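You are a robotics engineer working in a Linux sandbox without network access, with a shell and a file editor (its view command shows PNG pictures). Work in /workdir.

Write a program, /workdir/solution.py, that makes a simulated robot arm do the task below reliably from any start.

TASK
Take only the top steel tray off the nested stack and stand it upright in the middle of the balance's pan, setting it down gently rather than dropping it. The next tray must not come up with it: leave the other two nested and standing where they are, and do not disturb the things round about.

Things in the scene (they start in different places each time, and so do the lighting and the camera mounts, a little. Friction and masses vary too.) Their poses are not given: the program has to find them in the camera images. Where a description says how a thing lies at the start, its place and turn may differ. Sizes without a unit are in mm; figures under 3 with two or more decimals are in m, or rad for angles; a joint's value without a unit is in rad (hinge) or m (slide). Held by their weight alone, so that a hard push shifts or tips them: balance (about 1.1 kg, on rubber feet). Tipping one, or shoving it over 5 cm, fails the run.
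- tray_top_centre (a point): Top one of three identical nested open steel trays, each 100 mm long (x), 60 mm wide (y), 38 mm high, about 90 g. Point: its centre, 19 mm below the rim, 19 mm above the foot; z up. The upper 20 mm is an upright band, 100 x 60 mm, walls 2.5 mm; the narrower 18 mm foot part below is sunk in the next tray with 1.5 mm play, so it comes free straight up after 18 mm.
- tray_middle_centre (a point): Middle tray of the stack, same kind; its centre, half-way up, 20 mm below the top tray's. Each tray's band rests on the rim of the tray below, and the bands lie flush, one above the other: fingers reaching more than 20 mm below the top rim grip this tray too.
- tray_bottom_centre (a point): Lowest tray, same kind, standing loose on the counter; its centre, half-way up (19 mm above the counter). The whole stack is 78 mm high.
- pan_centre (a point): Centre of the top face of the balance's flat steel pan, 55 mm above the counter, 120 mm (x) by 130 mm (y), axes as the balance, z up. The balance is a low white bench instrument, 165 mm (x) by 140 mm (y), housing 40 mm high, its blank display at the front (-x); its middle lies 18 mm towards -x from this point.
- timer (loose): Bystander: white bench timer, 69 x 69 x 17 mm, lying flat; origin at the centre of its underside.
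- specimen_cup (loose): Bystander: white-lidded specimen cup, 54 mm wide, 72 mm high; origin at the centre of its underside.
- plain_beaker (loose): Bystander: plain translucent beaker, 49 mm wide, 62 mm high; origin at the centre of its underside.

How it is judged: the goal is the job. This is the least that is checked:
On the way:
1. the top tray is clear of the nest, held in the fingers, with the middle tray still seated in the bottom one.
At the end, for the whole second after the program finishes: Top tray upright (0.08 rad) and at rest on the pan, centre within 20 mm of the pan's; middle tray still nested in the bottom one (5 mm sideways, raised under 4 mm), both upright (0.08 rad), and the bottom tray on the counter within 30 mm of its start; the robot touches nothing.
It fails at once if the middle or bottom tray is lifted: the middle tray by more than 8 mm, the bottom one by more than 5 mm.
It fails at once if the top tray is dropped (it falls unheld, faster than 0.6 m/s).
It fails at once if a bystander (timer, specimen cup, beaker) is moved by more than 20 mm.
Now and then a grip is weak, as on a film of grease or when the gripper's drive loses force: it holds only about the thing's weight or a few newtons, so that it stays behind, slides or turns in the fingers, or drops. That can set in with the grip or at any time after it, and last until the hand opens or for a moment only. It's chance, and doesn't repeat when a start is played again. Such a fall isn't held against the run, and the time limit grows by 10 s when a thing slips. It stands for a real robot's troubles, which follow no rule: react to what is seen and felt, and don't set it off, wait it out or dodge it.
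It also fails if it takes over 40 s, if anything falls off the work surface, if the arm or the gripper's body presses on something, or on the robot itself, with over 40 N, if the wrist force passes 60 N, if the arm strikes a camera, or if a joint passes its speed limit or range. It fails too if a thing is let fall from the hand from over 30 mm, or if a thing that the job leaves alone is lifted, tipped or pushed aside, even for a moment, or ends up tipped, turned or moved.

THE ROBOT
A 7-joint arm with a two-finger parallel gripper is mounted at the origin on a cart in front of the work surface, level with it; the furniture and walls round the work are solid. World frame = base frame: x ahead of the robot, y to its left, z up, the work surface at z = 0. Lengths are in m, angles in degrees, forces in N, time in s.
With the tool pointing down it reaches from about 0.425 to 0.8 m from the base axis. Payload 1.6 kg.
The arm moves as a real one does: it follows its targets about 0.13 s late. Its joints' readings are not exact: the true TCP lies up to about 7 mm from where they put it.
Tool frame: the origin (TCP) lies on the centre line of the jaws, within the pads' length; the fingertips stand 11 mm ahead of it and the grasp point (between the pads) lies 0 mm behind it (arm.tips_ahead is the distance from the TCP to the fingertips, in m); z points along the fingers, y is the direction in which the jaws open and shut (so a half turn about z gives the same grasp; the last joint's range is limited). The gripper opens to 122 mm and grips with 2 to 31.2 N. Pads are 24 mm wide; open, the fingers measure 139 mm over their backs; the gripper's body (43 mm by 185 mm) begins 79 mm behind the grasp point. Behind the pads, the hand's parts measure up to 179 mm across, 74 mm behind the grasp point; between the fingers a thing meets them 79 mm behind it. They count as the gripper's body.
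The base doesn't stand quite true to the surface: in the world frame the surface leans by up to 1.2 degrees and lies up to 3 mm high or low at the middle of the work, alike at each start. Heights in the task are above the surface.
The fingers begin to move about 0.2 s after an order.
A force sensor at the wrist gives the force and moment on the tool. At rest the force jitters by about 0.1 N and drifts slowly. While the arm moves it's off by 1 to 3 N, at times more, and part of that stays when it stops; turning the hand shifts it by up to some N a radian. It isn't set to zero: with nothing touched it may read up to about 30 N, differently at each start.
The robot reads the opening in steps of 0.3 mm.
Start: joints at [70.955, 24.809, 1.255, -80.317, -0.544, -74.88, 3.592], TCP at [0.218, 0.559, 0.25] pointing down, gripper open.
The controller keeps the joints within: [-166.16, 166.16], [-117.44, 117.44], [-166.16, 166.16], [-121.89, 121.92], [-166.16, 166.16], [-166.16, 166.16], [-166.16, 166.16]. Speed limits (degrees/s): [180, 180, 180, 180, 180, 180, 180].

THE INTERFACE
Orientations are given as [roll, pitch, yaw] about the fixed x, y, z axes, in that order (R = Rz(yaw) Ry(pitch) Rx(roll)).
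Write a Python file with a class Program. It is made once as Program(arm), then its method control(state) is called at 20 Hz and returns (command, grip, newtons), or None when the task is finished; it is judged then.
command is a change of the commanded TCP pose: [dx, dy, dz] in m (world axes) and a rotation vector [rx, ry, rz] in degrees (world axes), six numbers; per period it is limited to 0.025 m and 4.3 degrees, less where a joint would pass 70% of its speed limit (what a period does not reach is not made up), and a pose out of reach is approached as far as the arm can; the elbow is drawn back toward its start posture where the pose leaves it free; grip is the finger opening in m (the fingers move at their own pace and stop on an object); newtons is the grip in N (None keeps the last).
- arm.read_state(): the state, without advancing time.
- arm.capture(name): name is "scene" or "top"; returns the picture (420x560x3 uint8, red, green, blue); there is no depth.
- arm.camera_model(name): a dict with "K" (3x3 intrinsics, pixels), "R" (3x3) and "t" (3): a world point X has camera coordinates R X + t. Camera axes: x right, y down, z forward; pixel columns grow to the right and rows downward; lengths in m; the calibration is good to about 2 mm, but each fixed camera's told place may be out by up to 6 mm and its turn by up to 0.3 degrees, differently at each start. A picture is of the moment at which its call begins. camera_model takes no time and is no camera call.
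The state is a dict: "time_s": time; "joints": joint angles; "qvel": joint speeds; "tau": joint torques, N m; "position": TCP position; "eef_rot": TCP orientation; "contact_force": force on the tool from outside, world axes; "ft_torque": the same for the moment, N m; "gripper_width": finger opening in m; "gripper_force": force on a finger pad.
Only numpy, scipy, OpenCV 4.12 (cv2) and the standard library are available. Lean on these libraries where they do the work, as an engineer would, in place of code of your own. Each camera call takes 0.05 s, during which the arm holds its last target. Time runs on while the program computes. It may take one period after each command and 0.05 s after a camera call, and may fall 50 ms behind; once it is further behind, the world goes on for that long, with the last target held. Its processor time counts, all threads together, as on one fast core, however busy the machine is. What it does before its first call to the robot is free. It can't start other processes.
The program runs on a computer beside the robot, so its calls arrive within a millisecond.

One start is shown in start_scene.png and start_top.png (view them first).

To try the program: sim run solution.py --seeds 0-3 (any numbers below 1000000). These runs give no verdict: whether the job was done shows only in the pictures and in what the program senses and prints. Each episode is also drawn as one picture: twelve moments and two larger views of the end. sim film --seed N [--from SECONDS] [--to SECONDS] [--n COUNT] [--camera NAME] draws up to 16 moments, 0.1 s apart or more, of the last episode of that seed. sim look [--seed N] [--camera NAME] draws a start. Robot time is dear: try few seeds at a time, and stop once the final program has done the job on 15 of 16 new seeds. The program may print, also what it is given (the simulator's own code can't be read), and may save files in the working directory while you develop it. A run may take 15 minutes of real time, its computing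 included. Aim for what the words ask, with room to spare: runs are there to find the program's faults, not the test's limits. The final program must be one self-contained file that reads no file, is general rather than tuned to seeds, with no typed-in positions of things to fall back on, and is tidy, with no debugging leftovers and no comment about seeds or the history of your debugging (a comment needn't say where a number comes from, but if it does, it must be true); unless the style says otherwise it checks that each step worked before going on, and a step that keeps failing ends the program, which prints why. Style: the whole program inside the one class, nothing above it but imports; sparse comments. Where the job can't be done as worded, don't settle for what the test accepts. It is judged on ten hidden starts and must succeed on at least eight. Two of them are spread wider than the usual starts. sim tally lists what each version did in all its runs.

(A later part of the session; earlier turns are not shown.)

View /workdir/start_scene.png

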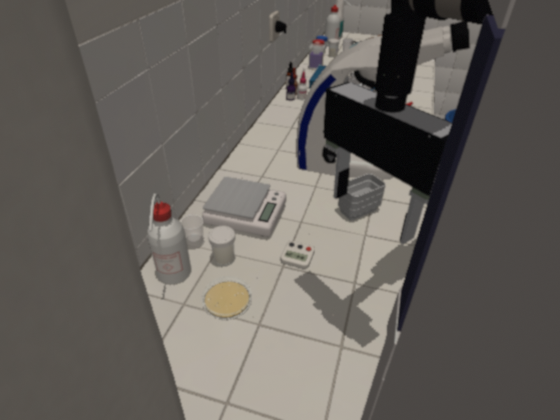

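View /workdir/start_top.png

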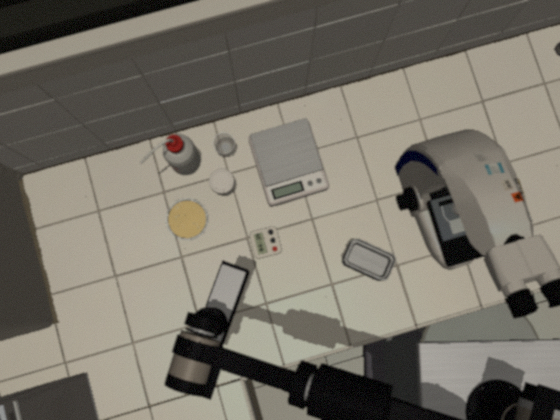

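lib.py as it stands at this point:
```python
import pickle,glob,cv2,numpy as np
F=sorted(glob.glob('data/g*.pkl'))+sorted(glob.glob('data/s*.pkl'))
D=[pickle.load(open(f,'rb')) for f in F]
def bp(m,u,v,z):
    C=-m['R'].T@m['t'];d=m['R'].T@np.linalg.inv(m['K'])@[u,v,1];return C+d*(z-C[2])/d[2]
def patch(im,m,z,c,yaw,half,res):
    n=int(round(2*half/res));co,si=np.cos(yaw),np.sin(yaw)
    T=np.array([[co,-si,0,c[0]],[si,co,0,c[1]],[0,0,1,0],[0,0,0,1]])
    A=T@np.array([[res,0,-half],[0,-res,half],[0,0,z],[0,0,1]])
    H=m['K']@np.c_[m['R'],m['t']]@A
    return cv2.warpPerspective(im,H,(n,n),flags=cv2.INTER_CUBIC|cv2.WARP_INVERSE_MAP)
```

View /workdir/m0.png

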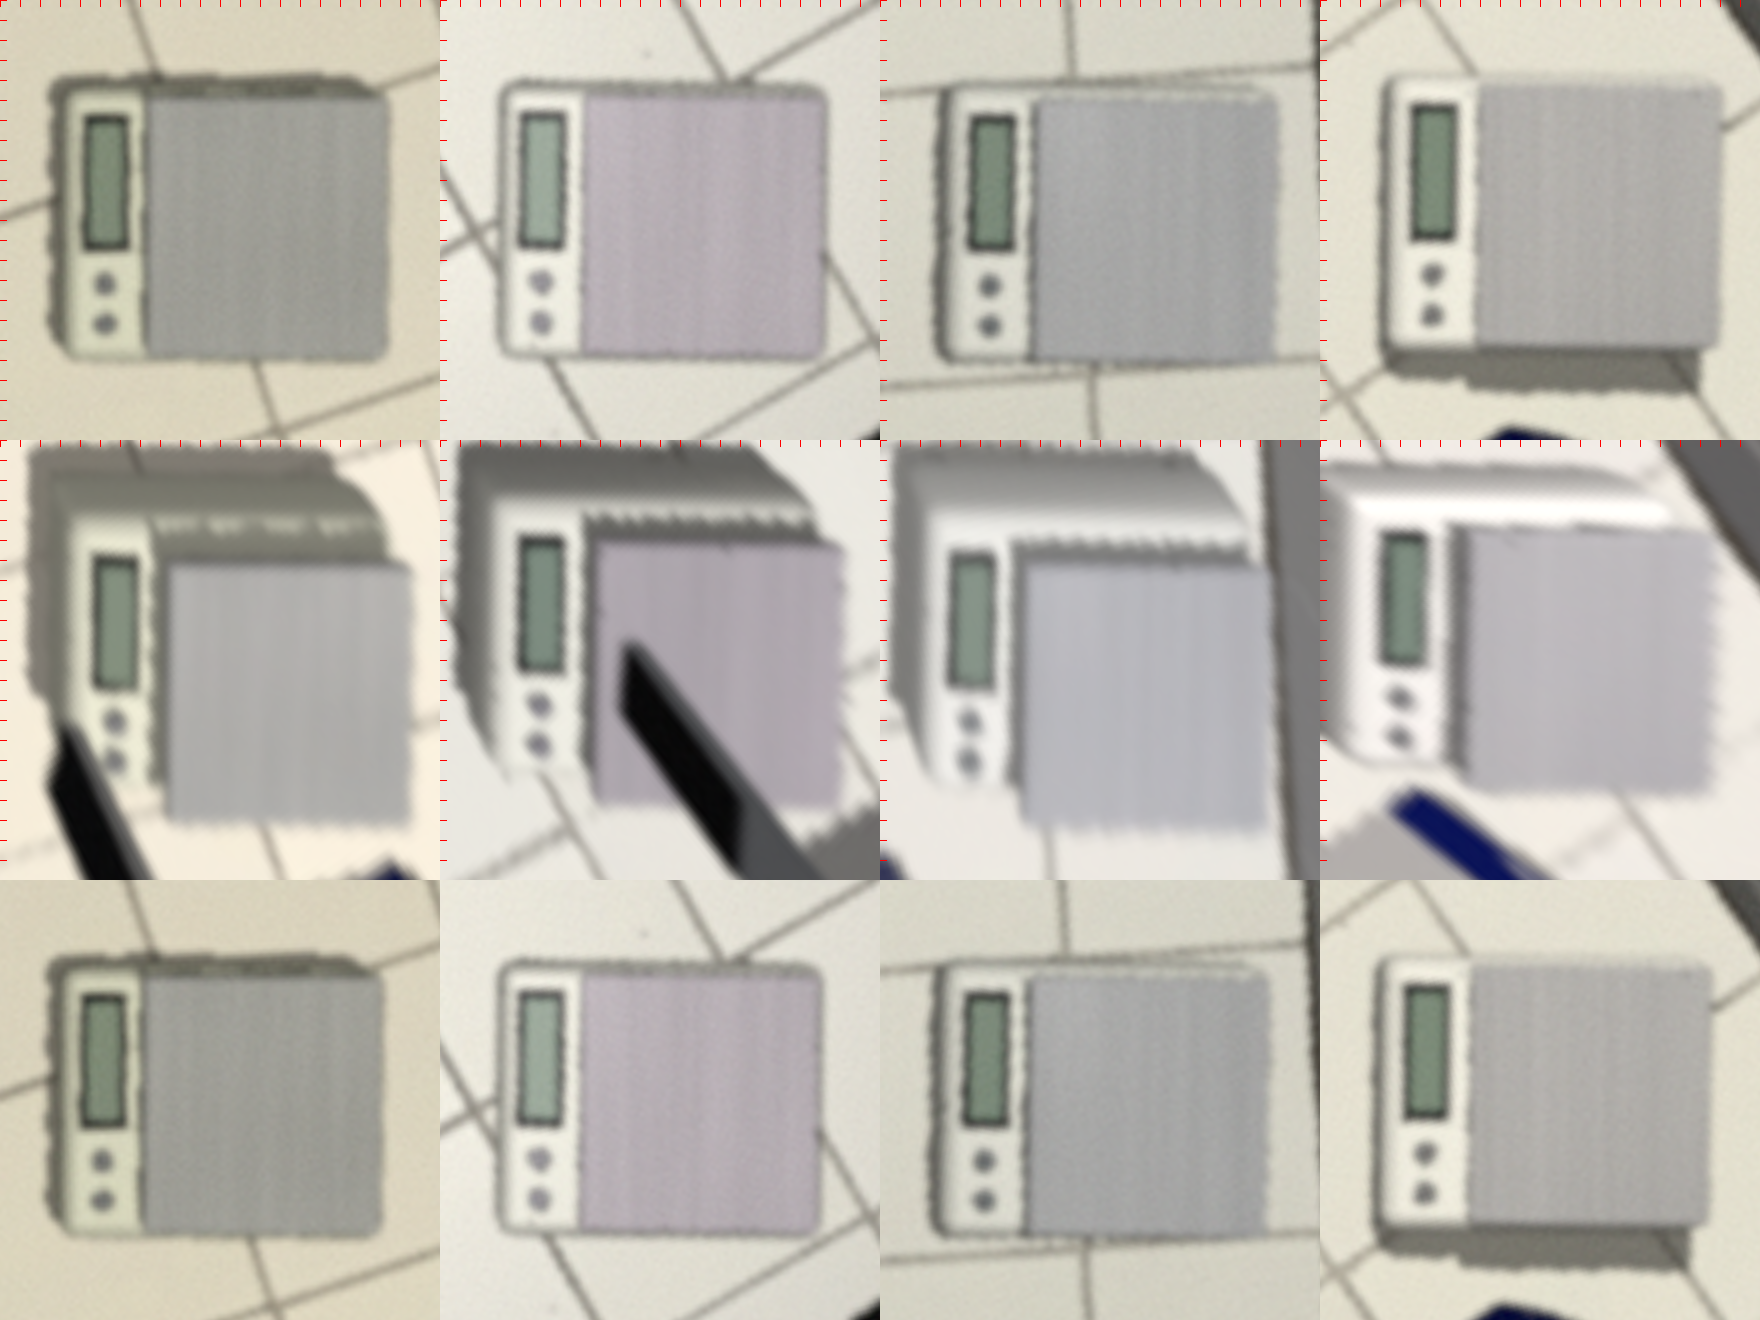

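```bash
cd /workdir; cat > vis.py <<'E'
import cv2
import numpy as np
from scipy import ndimage
from scipy.spatial.transform import Rotation


class Program:
    LENGTH, WIDTH, HEIGHT, BAND, CORNER = 0.100, 0.060, 0.038, 0.020, 0.010
    STACK, PAN, HOUSING = 0.078, 0.055, 0.040
    BODY = np.array([0.043, 0.185]) / 2

    # ---- vision

    def view(self, name, frames=2):
        """An averaged picture with its camera and its log-brightness gradients."""
        rgb = np.mean([self.arm.capture(name) for _ in range(frames)], axis=0, dtype=np.float32)
        m = self.arm.camera_model(name)
        view = {"rgb": rgb, "log": np.log(rgb.mean(axis=2) + 8), "eye": -m["R"].T @ m["t"],
                "P": (m["K"] @ np.c_[m["R"], m["t"]]).astype(np.float32)}
        for key, sigma, floor, power in (("coarse", 1.6, 0.03, 0.5), ("match", 0.7, 0.04, 0.5),
                                         ("fine", 0.7, 0.04, 0.2)):
            smooth = cv2.GaussianBlur(view["log"], (0, 0), sigma)
            g = np.dstack(np.gradient(smooth)[::-1])
            view[key] = g / ((g * g).sum(axis=2, keepdims=True) + floor ** 2) ** power
        return view

    @staticmethod
    def project(view, x, y, z):
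        u, v, w = (p[0] * x + p[1] * y + (p[2] * z + p[3]) for p in view["P"])
        return u / w, v / w

    @staticmethod
    def outline(hx, hy, corner, step):
        """Points and outward normals round a rectangle with rounded corners."""
        rows = []
        for s in (1, -1):
            rows += [(s * hx, t, s, 0) for t in np.linspace(corner - hy, hy - corner, round(2 * hy / step))]
            rows += [(t, s * hy, 0, s) for t in np.linspace(corner - hx, hx - corner, round(2 * hx / step))]
        return np.array(rows, np.float32).T

    def tray_edges(self, base, rim):
        """Silhouette of a tray or stack. Edges are (point, tangent) in the thing's own frame."""
        def edges(ex, ey, ez, step):
            hx, hy, r = self.LENGTH / 2, self.WIDTH / 2, self.CORNER
            x, y, nx, ny = self.outline(hx, hy, r + step / 4, step)
            slope = (nx * (ex - x) + ny * (ey - y)) / ez
            foot = self.HEIGHT - self.BAND
            inset = np.float32(0.004) * (slope * foot > 0.004)
            z = np.where(inset > 0, base, np.where(slope > 0, base + foot, rim)).astype(np.float32)
            parts = [(x - inset * nx, y - inset * ny, z, -ny, nx, 0 * z)]
            if np.median(np.hypot(ex, ey)) > 0.6 * ez:
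                z = np.linspace(base + foot, rim, round((rim - base - foot) / step) + 2, dtype=np.float32)[1:-1]
                for s in (1, -1):
                    nx, ny = -s * ey / np.hypot(ex, ey), s * ex / np.hypot(ex, ey)
                    parts.append((np.sign(nx) * (hx - r) + r * nx, np.sign(ny) * (hy - r) + r * ny, z, 0 * z, 0 * z, 0 * z + s))
            return [np.hstack(c) for c in zip(*(np.broadcast_arrays(*p) for p in parts))]
        return edges

    def balance_edges(self, ex, ey, ez, step):
        """The display, the two buttons and the pan, about the pan's centre."""
        parts = []
        ring = np.array([(1, 0), (0, 1), (-1, 0), (0, -1)], np.float32).T
        for cx, cy, z, (x, y, nx, ny) in (
                (-0.0785, 0.022, self.HOUSING, self.outline(0.012, 0.035, 0.005, step * 0.6)),
                (-0.0785, -0.029, self.HOUSING, (*ring * 0.005, *ring)),
                (-0.0785, -0.049, self.HOUSING, (*ring * 0.005, *ring)),
                (0, 0, self.PAN, self.outline(0.060, 0.065, 0.015, step * 2))):
            parts.append((x + cx, y + cy, z + 0 * x, -ny, nx, 0 * x))
        return [np.hstack(c) for c in zip(*parts)]

    def score(self, view, edges, poses, key, step):
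        """For each pose (x, y, yaw), how well its edges go from dark inside to bright outside."""
        px, py, yaw = np.asarray(poses, np.float32).T[:, :, None]
        c, s = np.cos(yaw), np.sin(yaw)
        ex, ey, ez = view["eye"].astype(np.float32)
        x, y, z, tx, ty, tz = edges(c * (ex - px) + s * (ey - py), c * (ey - py) - s * (ex - px), ez, step)
        x, y = px + c * x - s * y, py + s * x + c * y
        u, v = self.project(view, x, y, z)
        du, dv = self.project(view, x + 0.005 * (c * tx - s * ty), y + 0.005 * (s * tx + c * ty), z + 0.005 * tz)
        du, dv = du - u, dv - v
        g = cv2.remap(view[key], u, v, cv2.INTER_LINEAR)
        return ((g[..., 1] * du - g[..., 0] * dv) / np.hypot(du, dv)).mean(axis=1)

    def refine(self, view, edges, pose, span):
        grid = np.mgrid[-3:4, -3:4, -2:3].reshape(3, -1).T / (3, 3, 2)
        for key, size in (("match", (span, span, 0.14)), ("fine", (0.003, 0.003, 0.06)), ("fine", (0.001, 0.001, 0.02))):
            poses = pose + grid * size
            pose = poses[self.score(view, edges, poses, key, 0.008).argmax()]
        return pose, self.score(view, edges, [pose], "match", 0.008)[0]

    def locate(self, views, edges, period, near=None, radius=0.12):
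        """Best pose of a shape within reach or near a point, and its match from 0 to 1."""
        x, y = np.mgrid[0:0.82:0.006, -0.82:0.82:0.006]
        u, v = self.project(views[0], x, y, 0)
        rows, cols = views[0]["log"].shape
        area = (u > 0) & (u < cols) & (v > 0) & (v < rows)
        area &= (abs(np.hypot(x, y) - 0.59) < 0.23) if near is None else (np.hypot(x - near[0], y - near[1]) < radius)
        yaws = np.arange(0, period - 0.01, np.pi / 14)
        total = np.zeros((len(yaws),) + x.shape, np.float32)
        for k, yaw in enumerate(yaws):
            poses = np.c_[x[area], y[area], np.full(area.sum(), yaw)]
            for view, slack in zip(views[:1 if period > np.pi else 2], (1, 3)):
                layer = np.zeros(x.shape, np.float32)
                layer[area] = self.score(view, edges, poses, "coarse", 0.03)
                total[k] += ndimage.maximum_filter(layer, slack)
        peaks = np.argwhere((total == ndimage.maximum_filter(total, 3, mode="wrap")) & area & (total > 0))
        best = None, 0
        for k, i, j in peaks[np.argsort(-total[tuple(peaks.T)])[:25]]:
            top, top_match = self.refine(views[0], edges, np.array([x[i, j], y[i, j], yaws[k]]), 0.006)
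            side, side_match = self.refine(views[-1], edges, top, 0.012)
            match = (top_match + side_match) / 2
            if match > best[1]:
                best = top + 0.3 * (side - top), match, top, side, top_match, side_match
        return best

    def obstacles(self, view, stack):
        """Points of the back wall and of the tall, black or deep-coloured things on the counter."""
        x, y = np.mgrid[0:0.9:0.003, -0.9:0.9:0.003].astype(np.float32)
        darkest = cv2.remap(view["rgb"].min(axis=2), *self.project(view, x, y, 0.1), cv2.INTER_LINEAR,
                            borderValue=255)
        solid = ndimage.binary_opening(darkest < 0.25 * np.percentile(view["rgb"].min(axis=2), 75), np.ones((3, 3)))
        solid &= np.hypot(x - stack[0], y - stack[1]) > 0.064
        out, along = np.mgrid[0.45:0.95:0.002, -0.3:0.3:0.01].astype(np.float32)
        best = -np.inf, None
        for angle in np.arctan2(stack[1], stack[0]) + np.radians(np.arange(-60, 61)):
            c, s = float(np.cos(angle)), float(np.sin(angle))
            t = along + float(c * stack[1] - s * stack[0])
            wx, wy = c * out - s * t, s * out + c * t
            log = cv2.remap(view["log"], *self.project(view, wx, wy, 0), cv2.INTER_LINEAR, borderMode=cv2.BORDER_REPLICATE)
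            drop = np.percentile(log[:-4] - log[4:], 25, axis=1)
            k = drop.argmax()
            if drop[k] > best[0]:
                best = drop[k], np.c_[wx[k + 2], wy[k + 2]], angle, out[k+2,0]
        self.dbg = best[0], np.degrees(best[2]), best[3]
        return np.r_[np.c_[x[solid], y[solid]], best[1]]
E
cat > tv.py <<'E'
from lib import *
import time,sys
from vis import Program
cv2.setNumThreads(1)
np.set_printoptions(precision=3,suppress=True,linewidth=200)
class A:
    def __init__(s,d): s.d=d;s.i=0
    def capture(s,n): s.i+=1;return s.d[n][s.i%len(s.d[n])]
    def camera_model(s,n): return s.d[n+'_m']
def draw(p,v,edges,pose,h):
    c,s=np.cos(pose[2]),np.sin(pose[2]);e=v['eye']-[*pose[:2],0]
    x,y,z,*_=edges(np.array([[c*e[0]+s*e[1]]]),np.array([[c*e[1]-s*e[0]]]),e[2],.008)
    u,w=p.project(v,pose[0]+c*x-s*y,pose[1]+s*x+c*y,z);u=u.ravel();w=w.ravel()
    k=220/(2*h);u0,w0=u.mean()-h,w.mean()-h
    im=cv2.warpAffine(v['rgb'],np.array([[k,0,-k*u0],[0,k,-k*w0]]),(220,220),flags=cv2.INTER_CUBIC)
    im=np.ascontiguousarray((im[:,:,::-1]*1.3).clip(0,255).astype('u1'))
    for a,b in zip(u,w): cv2.circle(im,(int(round(k*(a-u0))),int(round(k*(b-w0)))),1,(0,0,255),-1)
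    return im
if sys.argv[1]=='l':
    F=sorted(glob.glob('looks/t*.png'));D=[{'top':[cv2.imread(f)[:,:,::-1]],'top_m':D[2]['top_m']} for f in F]
out=[];obs=[]
for f,d in zip(F,D):
    p=Program();p.arm=A(d);t0=time.process_time()
    V=[p.view(n) for n in ('top','scene') if n in d];t1=time.process_time()
    te=p.tray_edges(0,.078)
    a=p.locate(V,te,np.pi);t2=time.process_time();b=p.locate(V,p.balance_edges,2*np.pi);t3=time.process_time()
    o=p.obstacles(V[0],a[0]);t4=time.process_time()
    print(f[-8:],a[0],(a[3]-a[2])*[1e3,1e3,57],np.array(a[4:]),'|',b[0],(b[3]-b[2])*[1e3,1e3,57],np.array(b[4:]),np.array(p.dbg),np.diff([t0,t1,t2,t3,t4]).round(2))
    out.append(np.hstack([draw(p,v,te,q,35) for v,q in zip(V,a[2:4])]+[draw(p,v,p.balance_edges,q,55) for v,q in zip(V,b[2:4])]))
    im=np.ascontiguousarray(V[0]['rgb'][:,:,::-1].astype('u1'))
    for u,w in zip(*p.project(V[0],o[:,0],o[:,1],0)): cv2.circle(im,(int(u),int(w)),1,(0,0,255),-1)
    obs.append(im[40:360:2,170:470:2])
n=2 if sys.argv[1]!='l' else 4
im=np.vstack([np.hstack(out[i:i+n]) for i in range(0,len(out),n)])
cv2.imwrite('m0.png',im[:len(im)//2]);cv2.imwrite('m1.png',im[len(im)//2:])
n=10 if sys.argv[1]!='l' else 12
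cv2.imwrite('m2.png',np.vstack([np.hstack(obs[i:i+n]) for i in range(0,len(obs),n)]))
E
OMP_NUM_THREADS=1 python3 tv.py d
```

View /workdir/m0.png

View /workdir/m1.png

```text
_936.pkl [0.646 0.271 0.655] [-1.333  8.     2.28 ] [0.925 0.816] | [ 0.454  0.355 -0.072] [6.333 6.    3.42 ] [0.725 0.586] [ 0.871 14.776  0.782] [0.15 1.52 1.99 0.2 ]
_937.pkl [0.575 0.322 1.579] [0.333 6.333 3.42 ] [0.971 0.977] | [0.388 0.318 5.996] [ 0.333  7.    -0.57 ] [0.737 0.523] [ 0.823 15.212  0.784] [0.14 1.1  1.63 0.22]
_933.pkl [0.412 0.291 1.075] [-14.      4.333  -5.13 ] [0.918 0.823] | [0.612 0.355 0.152] [-10.667  -4.     -2.28 ] [0.816 0.453] [ 0.671 14.275  0.786] [0.12 1.03 1.21 0.2 ]
_938.pkl [0.383 0.38  0.305] [-7.    0.    3.99] [0.593 0.717] | [0.606 0.29  5.916] [-9.667 16.     2.28 ] [0.758 0.696] [ 0.942 14.832  0.79 ] [0.11 1.05 1.27 0.2 ]
_969.pkl [0.543 0.356 0.845] [ 6.667  1.    -6.27 ] [0.93  0.968] | [0.345 0.385 5.921] [10.     7.667  5.13 ] [0.545 0.551] [ 0.844 15.239  0.784] [0.11 1.06 1.19 0.19]
_966.pkl [0.355 0.306 2.571] [ 4.333  0.667 -5.13 ] [0.955 0.9  ] | [0.462 0.482 6.011] [8.667 6.333 5.13 ] [0.631 0.603] [ 0.891 14.751  0.776] [0.11 0.94 1.06 0.17]
_972.pkl [0.346 0.3   2.753] [ 3.667  6.    -5.7  ] [0.888 0.886] | [0.538 0.456 6.12 ] [7.333 8.    3.99 ] [0.547 0.539] [ 0.774 14.936  0.786] [0.09 0.98 1.19 0.18]
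_975.pkl [0.595 0.326 1.783] [-12.      7.333   3.42 ] [0.976 0.971] | [0.281 0.339 0.255] [-8.    6.   -1.71] [0.639 0.378] [ 0.867 15.706  0.79 ] [0.11 0.98 1.15 0.18]
s106.pkl [0.502 0.311 2.905] [ 8.333  7.    -2.28 ] [0.696 0.783] | [0.341 0.288 6.051] [6.333 8.    2.28 ] [0.66  0.645] [ 0.427 14.779  0.778] [0.1  0.97 1.53 0.17]
s110.pkl [0.503 0.405 2.398] [9.333 2.667 0.   ] [0.943 0.766] | [0.335 0.355 0.147] [6.667 9.    0.57 ] [0.769 0.768] [ 0.851 14.842  0.774] [0.11 0.93 1.18 0.19]
s111.pkl [0.334 0.346 1.552] [-7.     6.333  3.99 ] [0.713 0.893] | [0.521 0.371 0.381] [-4.     9.667  2.28 ] [0.662 0.735] [ 0.328 15.039  0.782] [0.11 1.   1.28 0.18]
s123.pkl [ 0.555  0.288 -0.006] [ -8.     -1.333 -12.54 ] [0.694 0.847] | [0.319 0.335 6.086] [-8.667 -4.    -0.57 ] [0.66  0.652] [ 0.824 15.437  0.792] [0.11 0.96 1.08 0.2 ]
s128.pkl [0.428 0.473 2.513] [-10.667   7.667  -2.85 ] [0.829 0.879] | [0.311 0.363 0.284] [-3.667 10.     0.   ] [0.649 0.829] [ 0.662 14.828  0.782] [0.11 0.99 1.19 0.19]
s129.pkl [0.508 0.281 0.343] [0.667 0.    4.56 ] [0.949 0.709] | [0.282 0.343 6.155] [2.333 0.    1.14 ] [0.589 0.568] [ 0.979 14.971  0.784] [0.11 0.92 1.18 0.2 ]
s132.pkl [0.561 0.353 0.443] [-6.     1.333  4.56 ] [0.851 0.912] | [0.369 0.379 0.361] [-8.    4.   -0.57] [0.694 0.63 ] [ 0.587 15.23   0.788] [0.11 0.93 1.06 0.19]
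s135.pkl [0.392 0.398 2.328] [ 5. 15.  0.] [0.516 0.867] | [0.627 0.297 0.002] [ 2.667 16.     2.28 ] [0.821 0.595] [ 0.703 15.46   0.784] [0.1  0.98 1.18 0.2 ]
s140.pkl [0.449 0.354 0.395] [6.333 2.333 1.14 ] [0.944 0.858] | [0.512 0.492 6.054] [9.333 4.    2.85 ] [0.671 0.691] [ 0.873 15.215  0.784] [0.1  0.93 1.24 0.17]
s141.pkl [0.472 0.41  2.884] [ 2.   11.   -0.57] [0.833 0.753] | [0.315 0.35  6.098] [ 6.   16.    1.71] [0.51  0.473] [ 0.799 14.984  0.78 ] [0.09 0.91 1.17 0.18]
s144.pkl [0.649 0.271 0.356] [8.667 9.    7.98 ] [0.97  0.838] | [0.332 0.35  0.251] [10.    12.333 -0.57 ] [0.61  0.752] [ 0.664 15.683  0.778] [0.11 1.01 1.19 0.19]
s146.pkl [0.347 0.292 1.309] [ 0.333 14.     0.57 ] [0.854 0.707] | [0.523 0.335 0.162] [  0.667 -11.      3.42 ] [0.541 0.535] [ 0.835 15.119  0.786] [0.12 1.03 1.15 0.19]
```

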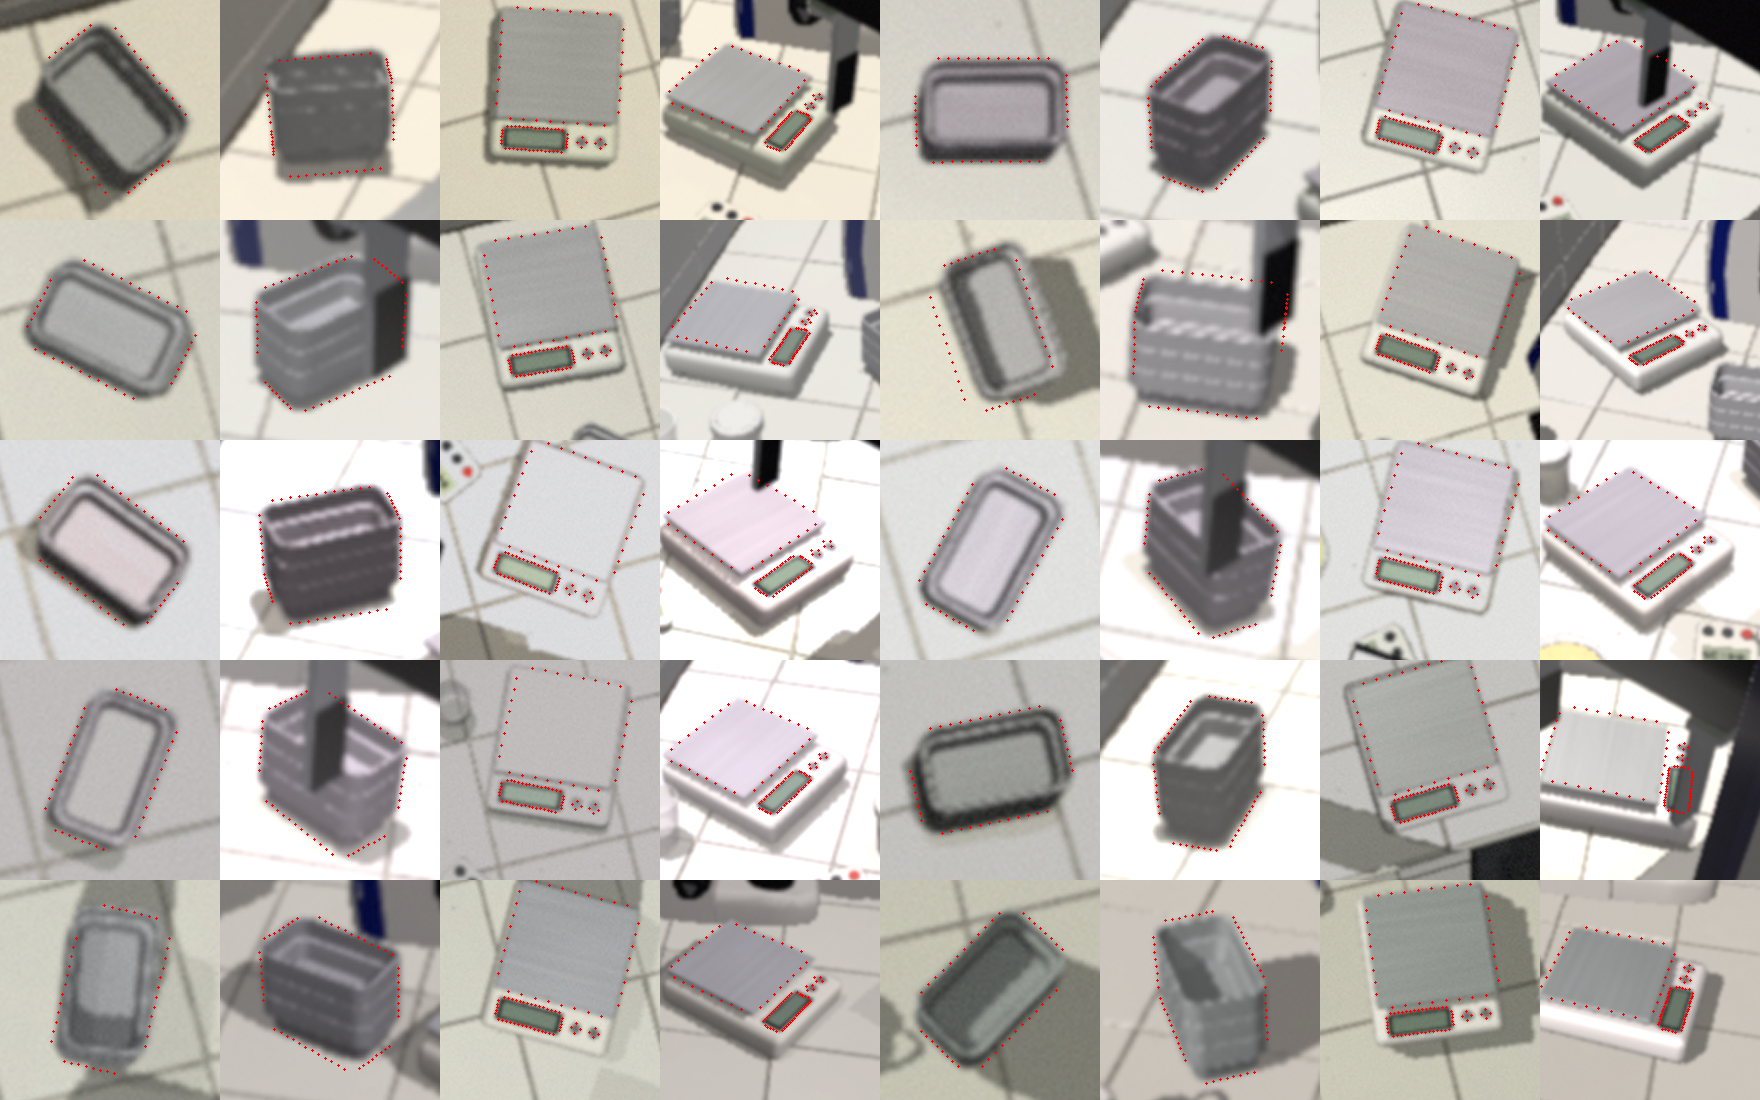

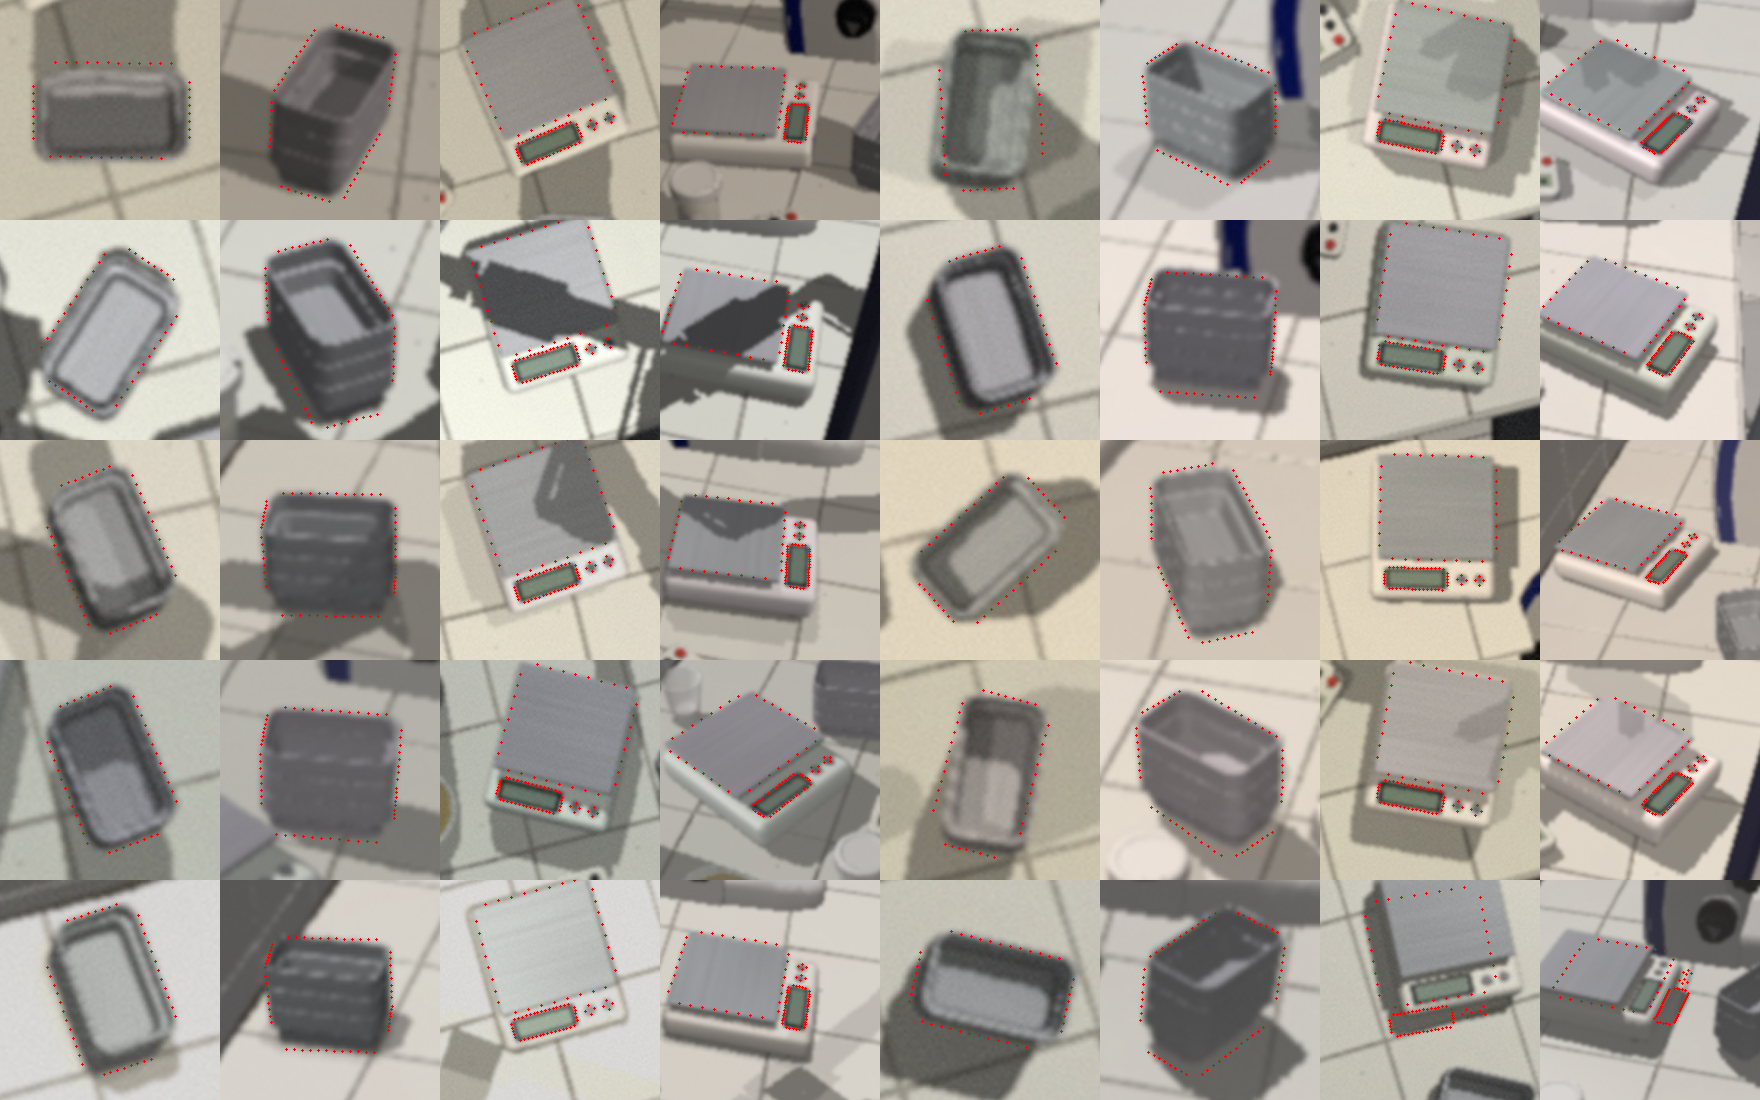

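```bash
cd /workdir; python3 - <<'E'
s=open('vis.py').read()
a=s.index('    def view(');b=s.index('    def obstacles')
new='''    def view(self, name, frames=2):
        """An averaged picture with its camera and its edge field."""
        rgb = np.mean([self.arm.capture(name) for _ in range(frames)], axis=0, dtype=np.float32)
        m = self.arm.camera_model(name)
        log = np.log(rgb.mean(axis=2) + 8)
        g = self.gradient(log, 0.6)
        edges = g / np.sqrt((g * g).sum(axis=2, keepdims=True) + self.EPS ** 2)
        return {"rgb": rgb, "log": log, "edges": edges, "P": m["K"] @ np.c_[m["R"], m["t"]]}
    EPS=0.05; SIG=1.0; LEDGE=0.018; FLOOR=0.0355; INSET=0.0065; UP=-0.25

    @staticmethod
    def gradient(image, sigma):
        return np.dstack(np.gradient(cv2.GaussianBlur(image, (0, 0), sigma))[::-1])

    @staticmethod
    def project(view, x, y, z):
        u, v, w = (p[0] * x + p[1] * y + p[2] * z + p[3] for p in view["P"])
        return np.float32(u / w), np.float32(v / w)

    @staticmethod
    def ring(length, width, corner, *heights, at=(0, 0)):
        """Outline of a rounded rectangle at each of the heights."""
        a = np.radians((np.arange(4)[:, None] * 90 + [1, 30, 60, 89]).ravel())
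        n = np.c_[np.cos(a), np.sin(a)]
        xy = at + np.sign(n) * (np.array([length, width]) / 2 - corner) + corner * n
        return np.vstack([np.c_[xy, np.full(len(xy), z)] for z in heights])

    def tray_model(self, base, rim):
        """Convex faces in painting order: outline, log brightness, seen through the face before."""
        def ring(inset, *heights):
            return self.ring(self.LENGTH - 2 * inset, self.WIDTH - 2 * inset, self.CORNER - inset, *heights)
        shoulder, level, wall = base + self.HEIGHT - self.BAND, self.UP, -0.9
        return [(ring(0.004, base, shoulder), wall, False), (ring(0, shoulder, rim), wall, False),
                (ring(0, rim), level, False), (ring(0.0025, rim), wall, False),
                (ring(0.0025, rim - self.LEDGE), level, True), (ring(self.INSET, rim - self.LEDGE), wall, True),
                (ring(self.INSET, rim - self.FLOOR), level, True)]

    def balance_model(self):
        top, panel = self.HOUSING, -0.0785
        return [(self.ring(0.165, 0.140, 0.012, 0.004, top - 0.006, at=(-0.018, 0)), -0.3, False),
                (self.ring(0.160, 0.135, 0.010, top, at=(-0.018, 0)), 0, False),
                (self.ring(0.024, 0.070, 0.001, top, at=(panel, 0.022)), -1.5, False),
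                (self.ring(0.018, 0.064, 0.001, top, at=(panel, 0.022)), -0.5, False),
                (self.ring(0.011, 0.011, 0.0055, top, at=(panel, -0.029)), -0.6, False),
                (self.ring(0.011, 0.011, 0.0055, top, at=(panel, -0.049)), -0.6, False),
                (self.ring(0.120, 0.130, 0.005, self.PAN - 0.005, self.PAN), -0.6, False),
                (self.ring(0.120, 0.130, 0.005, self.PAN), -0.2, False)]

    def match(self, view, model, pose, span):
        """Draw the model at (x, y, yaw) and slide it by up to span pixels: best score and its pose."""
        x, y, yaw = pose
        c, s = np.cos(yaw), np.sin(yaw)
        faces = [np.column_stack(self.project(view, x + c * p[:, 0] - s * p[:, 1], y + s * p[:, 0] + c * p[:, 1], p[:, 2]))
                 for p, _, _ in model]
        low = np.vstack(faces).min(axis=0).astype(int) - 4
        size = np.vstack(faces).max(axis=0).astype(int) + 5 - low
        canvas = np.zeros(size[::-1] * 4, np.float32)
        for face, (_, shade, through) in zip(faces, model):
            hull = cv2.convexHull(np.float32((face - low) * 4 + 1.5))
            if through:
                area, hull = cv2.intersectConvexConvex(hull, before)
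                if area < 1:
                    break
            cv2.fillConvexPoly(canvas, np.int32(hull * 16), shade, shift=4)
            before = hull
        drawn = self.gradient(cv2.resize(canvas, size, interpolation=cv2.INTER_AREA), self.SIG)
        shift = np.float32([[1, 0, span - low[0]], [0, 1, span - low[1]]])
        window = cv2.warpAffine(view["edges"], shift, size + 2 * span, flags=cv2.INTER_NEAREST)
        scores = cv2.matchTemplate(window, drawn, cv2.TM_CCORR) / np.linalg.norm(drawn, axis=2).sum()
        _, score, _, (i, j) = cv2.minMaxLoc(scores[1:-1, 1:-1])
        peak = np.array([i, j]) + 1.0 - span
        for axis, (a, b, c) in enumerate((scores[j + 1, i:i + 3], scores[j:j + 3, i + 1])):
            peak[axis] += np.clip((c - a) / max(4 * b - 2 * a - 2 * c, 1e-6), -0.5, 0.5)
        z = model[-1][0][0, 2]
        return score, np.r_[self.back_project(view, self.project(view, x, y, z) + peak, z), yaw]

    @staticmethod
    def back_project(view, pixel, z):
        P = view["P"]
        point = np.linalg.solve(np.c_[P[:, :2], P[:, 2] * z + P[:, 3]], np.r_[pixel, 1])
        return point[:2] / point[2]

    def refine(self, views, model, pose):
        """Fit one turn to all views; each keeps its own place, as the cameras' calibrations differ."""
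        places = [pose[:2]] * len(views)
        yaw = pose[2]
        for turns, spans in (((-8, -4, 0, 4, 8), (4, 9)), ((-2, -1, 0, 1, 2), (2, 2))):
            fits = [[self.match(v, model, (*p, yaw + np.radians(turn)), span) for v, p, span in zip(views, places, spans)]
                    for turn in turns]
            best = max(fits, key=lambda fit: np.average([f[0] for f in fit], weights=self.TRUST[:len(fit)]))
            places, yaw = [f[1][:2] for f in best], best[0][1][2]
        weights = self.TRUST[:len(views)]
        return (np.r_[np.average(places, axis=0, weights=weights), yaw], np.average([f[0] for f in best], weights=weights),
                best[0][1], best[-1][1], best[0][0], best[-1][0])
    TRUST = (2, 1)

    def locate(self, views, model, period, centres, span):
        """The pose that matches best within span pixels of any of the centres, and its score."""
        fits = [self.match(views[0], model, (*centre, yaw), span)
                for centre in centres for yaw in np.radians(np.arange(0, period, 12))]
        starts = []
        for _, pose in sorted(fits, key=lambda f: -f[0]):
            if len(starts) < 6 and all(np.linalg.norm((pose - p) * (1, 1, 0.04)) > 0.012 for p in starts):
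                starts.append(pose)
        R=sorted((self.refine(views, model, pose) for pose in starts), key=lambda f: -f[1])
        self.second=max([r[1] for r in R if np.hypot(*(r[0]-R[0][0])[:2])>.012]+[0])
        return R[0]

    def tiles(self, view, span):
        """Centres of the picture's tiles that lie within reach."""
        rows, cols = view["log"].shape
        points = [self.back_project(view, (u, v), self.PAN)
                  for u in range(span, cols, 2 * span - 2) for v in range(span, rows, 2 * span - 2)]
        return [p for p in points if abs(np.hypot(*p) - 0.6) < 0.2 + span * 0.002]

'''
open('vis.py','w').write(s[:a]+new+s[b:])
s=open('tv.py').read()
a=s.index('def draw');b=s.index('if sys.argv')
s=s[:a]+'''def draw(p,v,model,pose,h):
    c,s=np.cos(pose[2]),np.sin(pose[2]);x,y=pose[:2]
    fs=[np.column_stack(p.project(v,x+c*q[:,0]-s*q[:,1],y+s*q[:,0]+c*q[:,1],q[:,2])) for q,_,_ in model]
    k=220/(2*h);o=fs[1].mean(0)-h
    im=cv2.warpAffine(v['rgb'],np.array([[k,0,-k*o[0]],[0,k,-k*o[1]]]),(220,220),flags=cv2.INTER_CUBIC)
    im=np.ascontiguousarray((im[:,:,::-1]*1.3).clip(0,255).astype('u1'))
    for i in (2,-1): cv2.polylines(im,[np.int32((fs[i]-o)*k*16)],True,(0,0,255),1,cv2.LINE_AA,4) if i==2 or len(model)==8 else 0
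    return im
'''+s[b:]
s=s.replace("te=p.tray_edges(0,.078)","te=p.tray_model(0,.078);be=p.balance_model()").replace("p.balance_edges,q","be,q")
s=s.replace("a=p.locate(V,te,np.pi);","a=p.locate(V,te,180,p.tiles(V[0],40),40);a+=(p.second,);").replace("b=p.locate(V,p.balance_edges,2*np.pi);","b=p.locate(V,be,360,p.tiles(V[0],70),70);b+=(p.second,);")
s=s.replace("(a[3]-a[2])*[1e3,1e3,57]","((a[3]-a[2])[:2]*1e3).round(1)").replace("(b[3]-b[2])*[1e3,1e3,57]","((b[3]-b[2])[:2]*1e3).round(1)")
open('tv.py','w').write(s)
E
OMP_NUM_THREADS=1 python3 tv.py d
```

View /workdir/m0.png

View /workdir/m1.png

```text
_936.pkl [0.647 0.269 0.681] [3.9 0.3] [0.804 0.691 0.414] | [ 0.454  0.357 -0.07 ] [4.  3.1] [0.688 0.61  0.36 ] [ 0.746 14.527  0.782] [0.11 2.37 3.61 0.22]
_937.pkl [0.575 0.321 1.571] [2.2 5.7] [0.854 0.898 0.456] | [0.389 0.321 6.004] [ 1.3 12.1] [0.698 0.685 0.351] [ 0.863 15.155  0.784] [0.07 2.17 2.69 0.21]
_933.pkl [0.412 0.292 1.1  ] [-11.9   3.6] [0.732 0.673 0.433] | [0.611 0.359 0.175] [-11.5   3.5] [0.715 0.632 0.48 ] [ 0.718 14.322  0.786] [0.07 2.19 2.42 0.16]
_938.pkl [0.386 0.37  0.349] [-13.5  23.2] [0.55  0.584 0.445] | [0.605 0.291 5.917] [-14.4  14. ] [0.675 0.617 0.35 ] [ 0.96  14.783  0.79 ] [0.05 1.57 2.72 0.16]
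_969.pkl [0.542 0.354 0.908] [7.8 0.5] [0.806 0.886 0.42 ] | [0.346 0.387 5.934] [4.9 2.4] [0.644 0.715 0.366] [ 0.854 15.158  0.784] [0.04 1.58 2.64 0.2 ]
_966.pkl [0.355 0.305 2.583] [ 5.4 -1.3] [0.729 0.655 0.45 ] | [0.462 0.483 6.021] [4.5 0.5] [0.682 0.713 0.372] [ 0.938 14.628  0.776] [0.05 2.04 2.63 0.2 ]
_972.pkl [0.347 0.3   2.793] [4.2 5. ] [0.711 0.666 0.428] | [0.539 0.46  6.144] [4.6 4.6] [0.641 0.67  0.401] [ 0.724 14.831  0.786] [0.05 2.06 2.51 0.17]
_975.pkl [0.595 0.325 1.78 ] [-10.3   5.7] [0.889 0.892 0.433] | [0.279 0.343 0.279] [-9.9 12.3] [0.675 0.503 0.317] [ 0.905 15.641  0.79 ] [0.04 1.64 2.76 0.2 ]
s106.pkl [0.322 0.603 1.222] [7.5 7.8] [0.497 0.057 0.332] | [0.342 0.289 6.056] [5.  4.7] [0.624 0.646 0.356] [ 0.43  14.898  0.78 ] [0.04 2.03 2.91 0.15]
s110.pkl [0.503 0.407 2.391] [7.2 4.8] [0.665 0.431 0.404] | [0.335 0.356 0.14 ] [ 6.3 10.6] [0.535 0.42  0.364] [ 0.889 14.975  0.774] [0.04 1.53 3.13 0.2 ]
s111.pkl [0.335 0.347 1.553] [-10.3   7.2] [0.475 0.593 0.37 ] | [0.521 0.371 0.384] [-3.1  5.9] [0.527 0.585 0.355] [ 0.33  15.001  0.782] [0.04 1.61 2.21 0.19]
s123.pkl [ 0.553  0.286 -0.122] [-6.   3.3] [0.488 0.589 0.383] | [0.319 0.337 6.091] [-8.4  0.4] [0.537 0.584 0.366] [ 0.863 15.334  0.792] [0.04 1.55 2.66 0.19]
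s128.pkl [0.43  0.474 2.548] [-12.5   5.1] [0.573 0.778 0.37 ] | [0.311 0.364 0.279] [-4.  11.3] [0.634 0.542 0.34 ] [ 0.661 14.811  0.782] [0.04 2.06 3.18 0.21]
s129.pkl [0.509 0.28  0.332] [ 3.1 -4.2] [0.795 0.595 0.424] | [0.283 0.346 6.178] [1.7 0.8] [0.586 0.58  0.3  ] [ 0.903 14.782  0.784] [0.04 1.85 2.9  0.22]
s132.pkl [0.56  0.354 0.419] [-5.9  1. ] [0.717 0.738 0.367] | [0.368 0.38  0.367] [-8.5  7.3] [0.626 0.658 0.315] [ 0.587 15.271  0.788] [0.05 2.3  2.57 0.18]
s135.pkl [0.395 0.396 2.339] [-1.7 22.7] [0.522 0.641 0.343] | [0.627 0.299 0.   ] [ 1.3 14. ] [0.638 0.59  0.317] [ 0.759 15.053  0.782] [0.04 1.91 2.72 0.17]
s140.pkl [0.45  0.354 0.419] [6.1 2.7] [0.725 0.577 0.439] | [0.514 0.493 6.074] [ 7.5 -0.5] [0.635 0.567 0.371] [ 0.866 15.188  0.784] [0.04 2.13 3.08 0.21]
s141.pkl [ 0.472  0.41  -0.14 ] [ 4.  11.2] [0.626 0.631 0.334] | [0.317 0.354 6.126] [ 5.  14.4] [0.449 0.535 0.357] [ 0.824 14.928  0.778] [0.05 1.96 2.68 0.2 ]
s144.pkl [0.65  0.272 0.332] [9.2 8.7] [0.849 0.726 0.375] | [0.332 0.353 0.279] [ 9.4 15.8] [0.659 0.691 0.362] [ 0.666 14.682  0.776] [0.05 2.19 2.8  0.2 ]
s146.pkl [0.347 0.29  1.309] [ 1.8 11.3] [0.698 0.545 0.393] | [0.558 0.32  0.175] [1.6 8.8] [0.453 0.354 0.315] [ 0.815 14.895  0.786] [0.05 1.93 2.65 0.19]
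```

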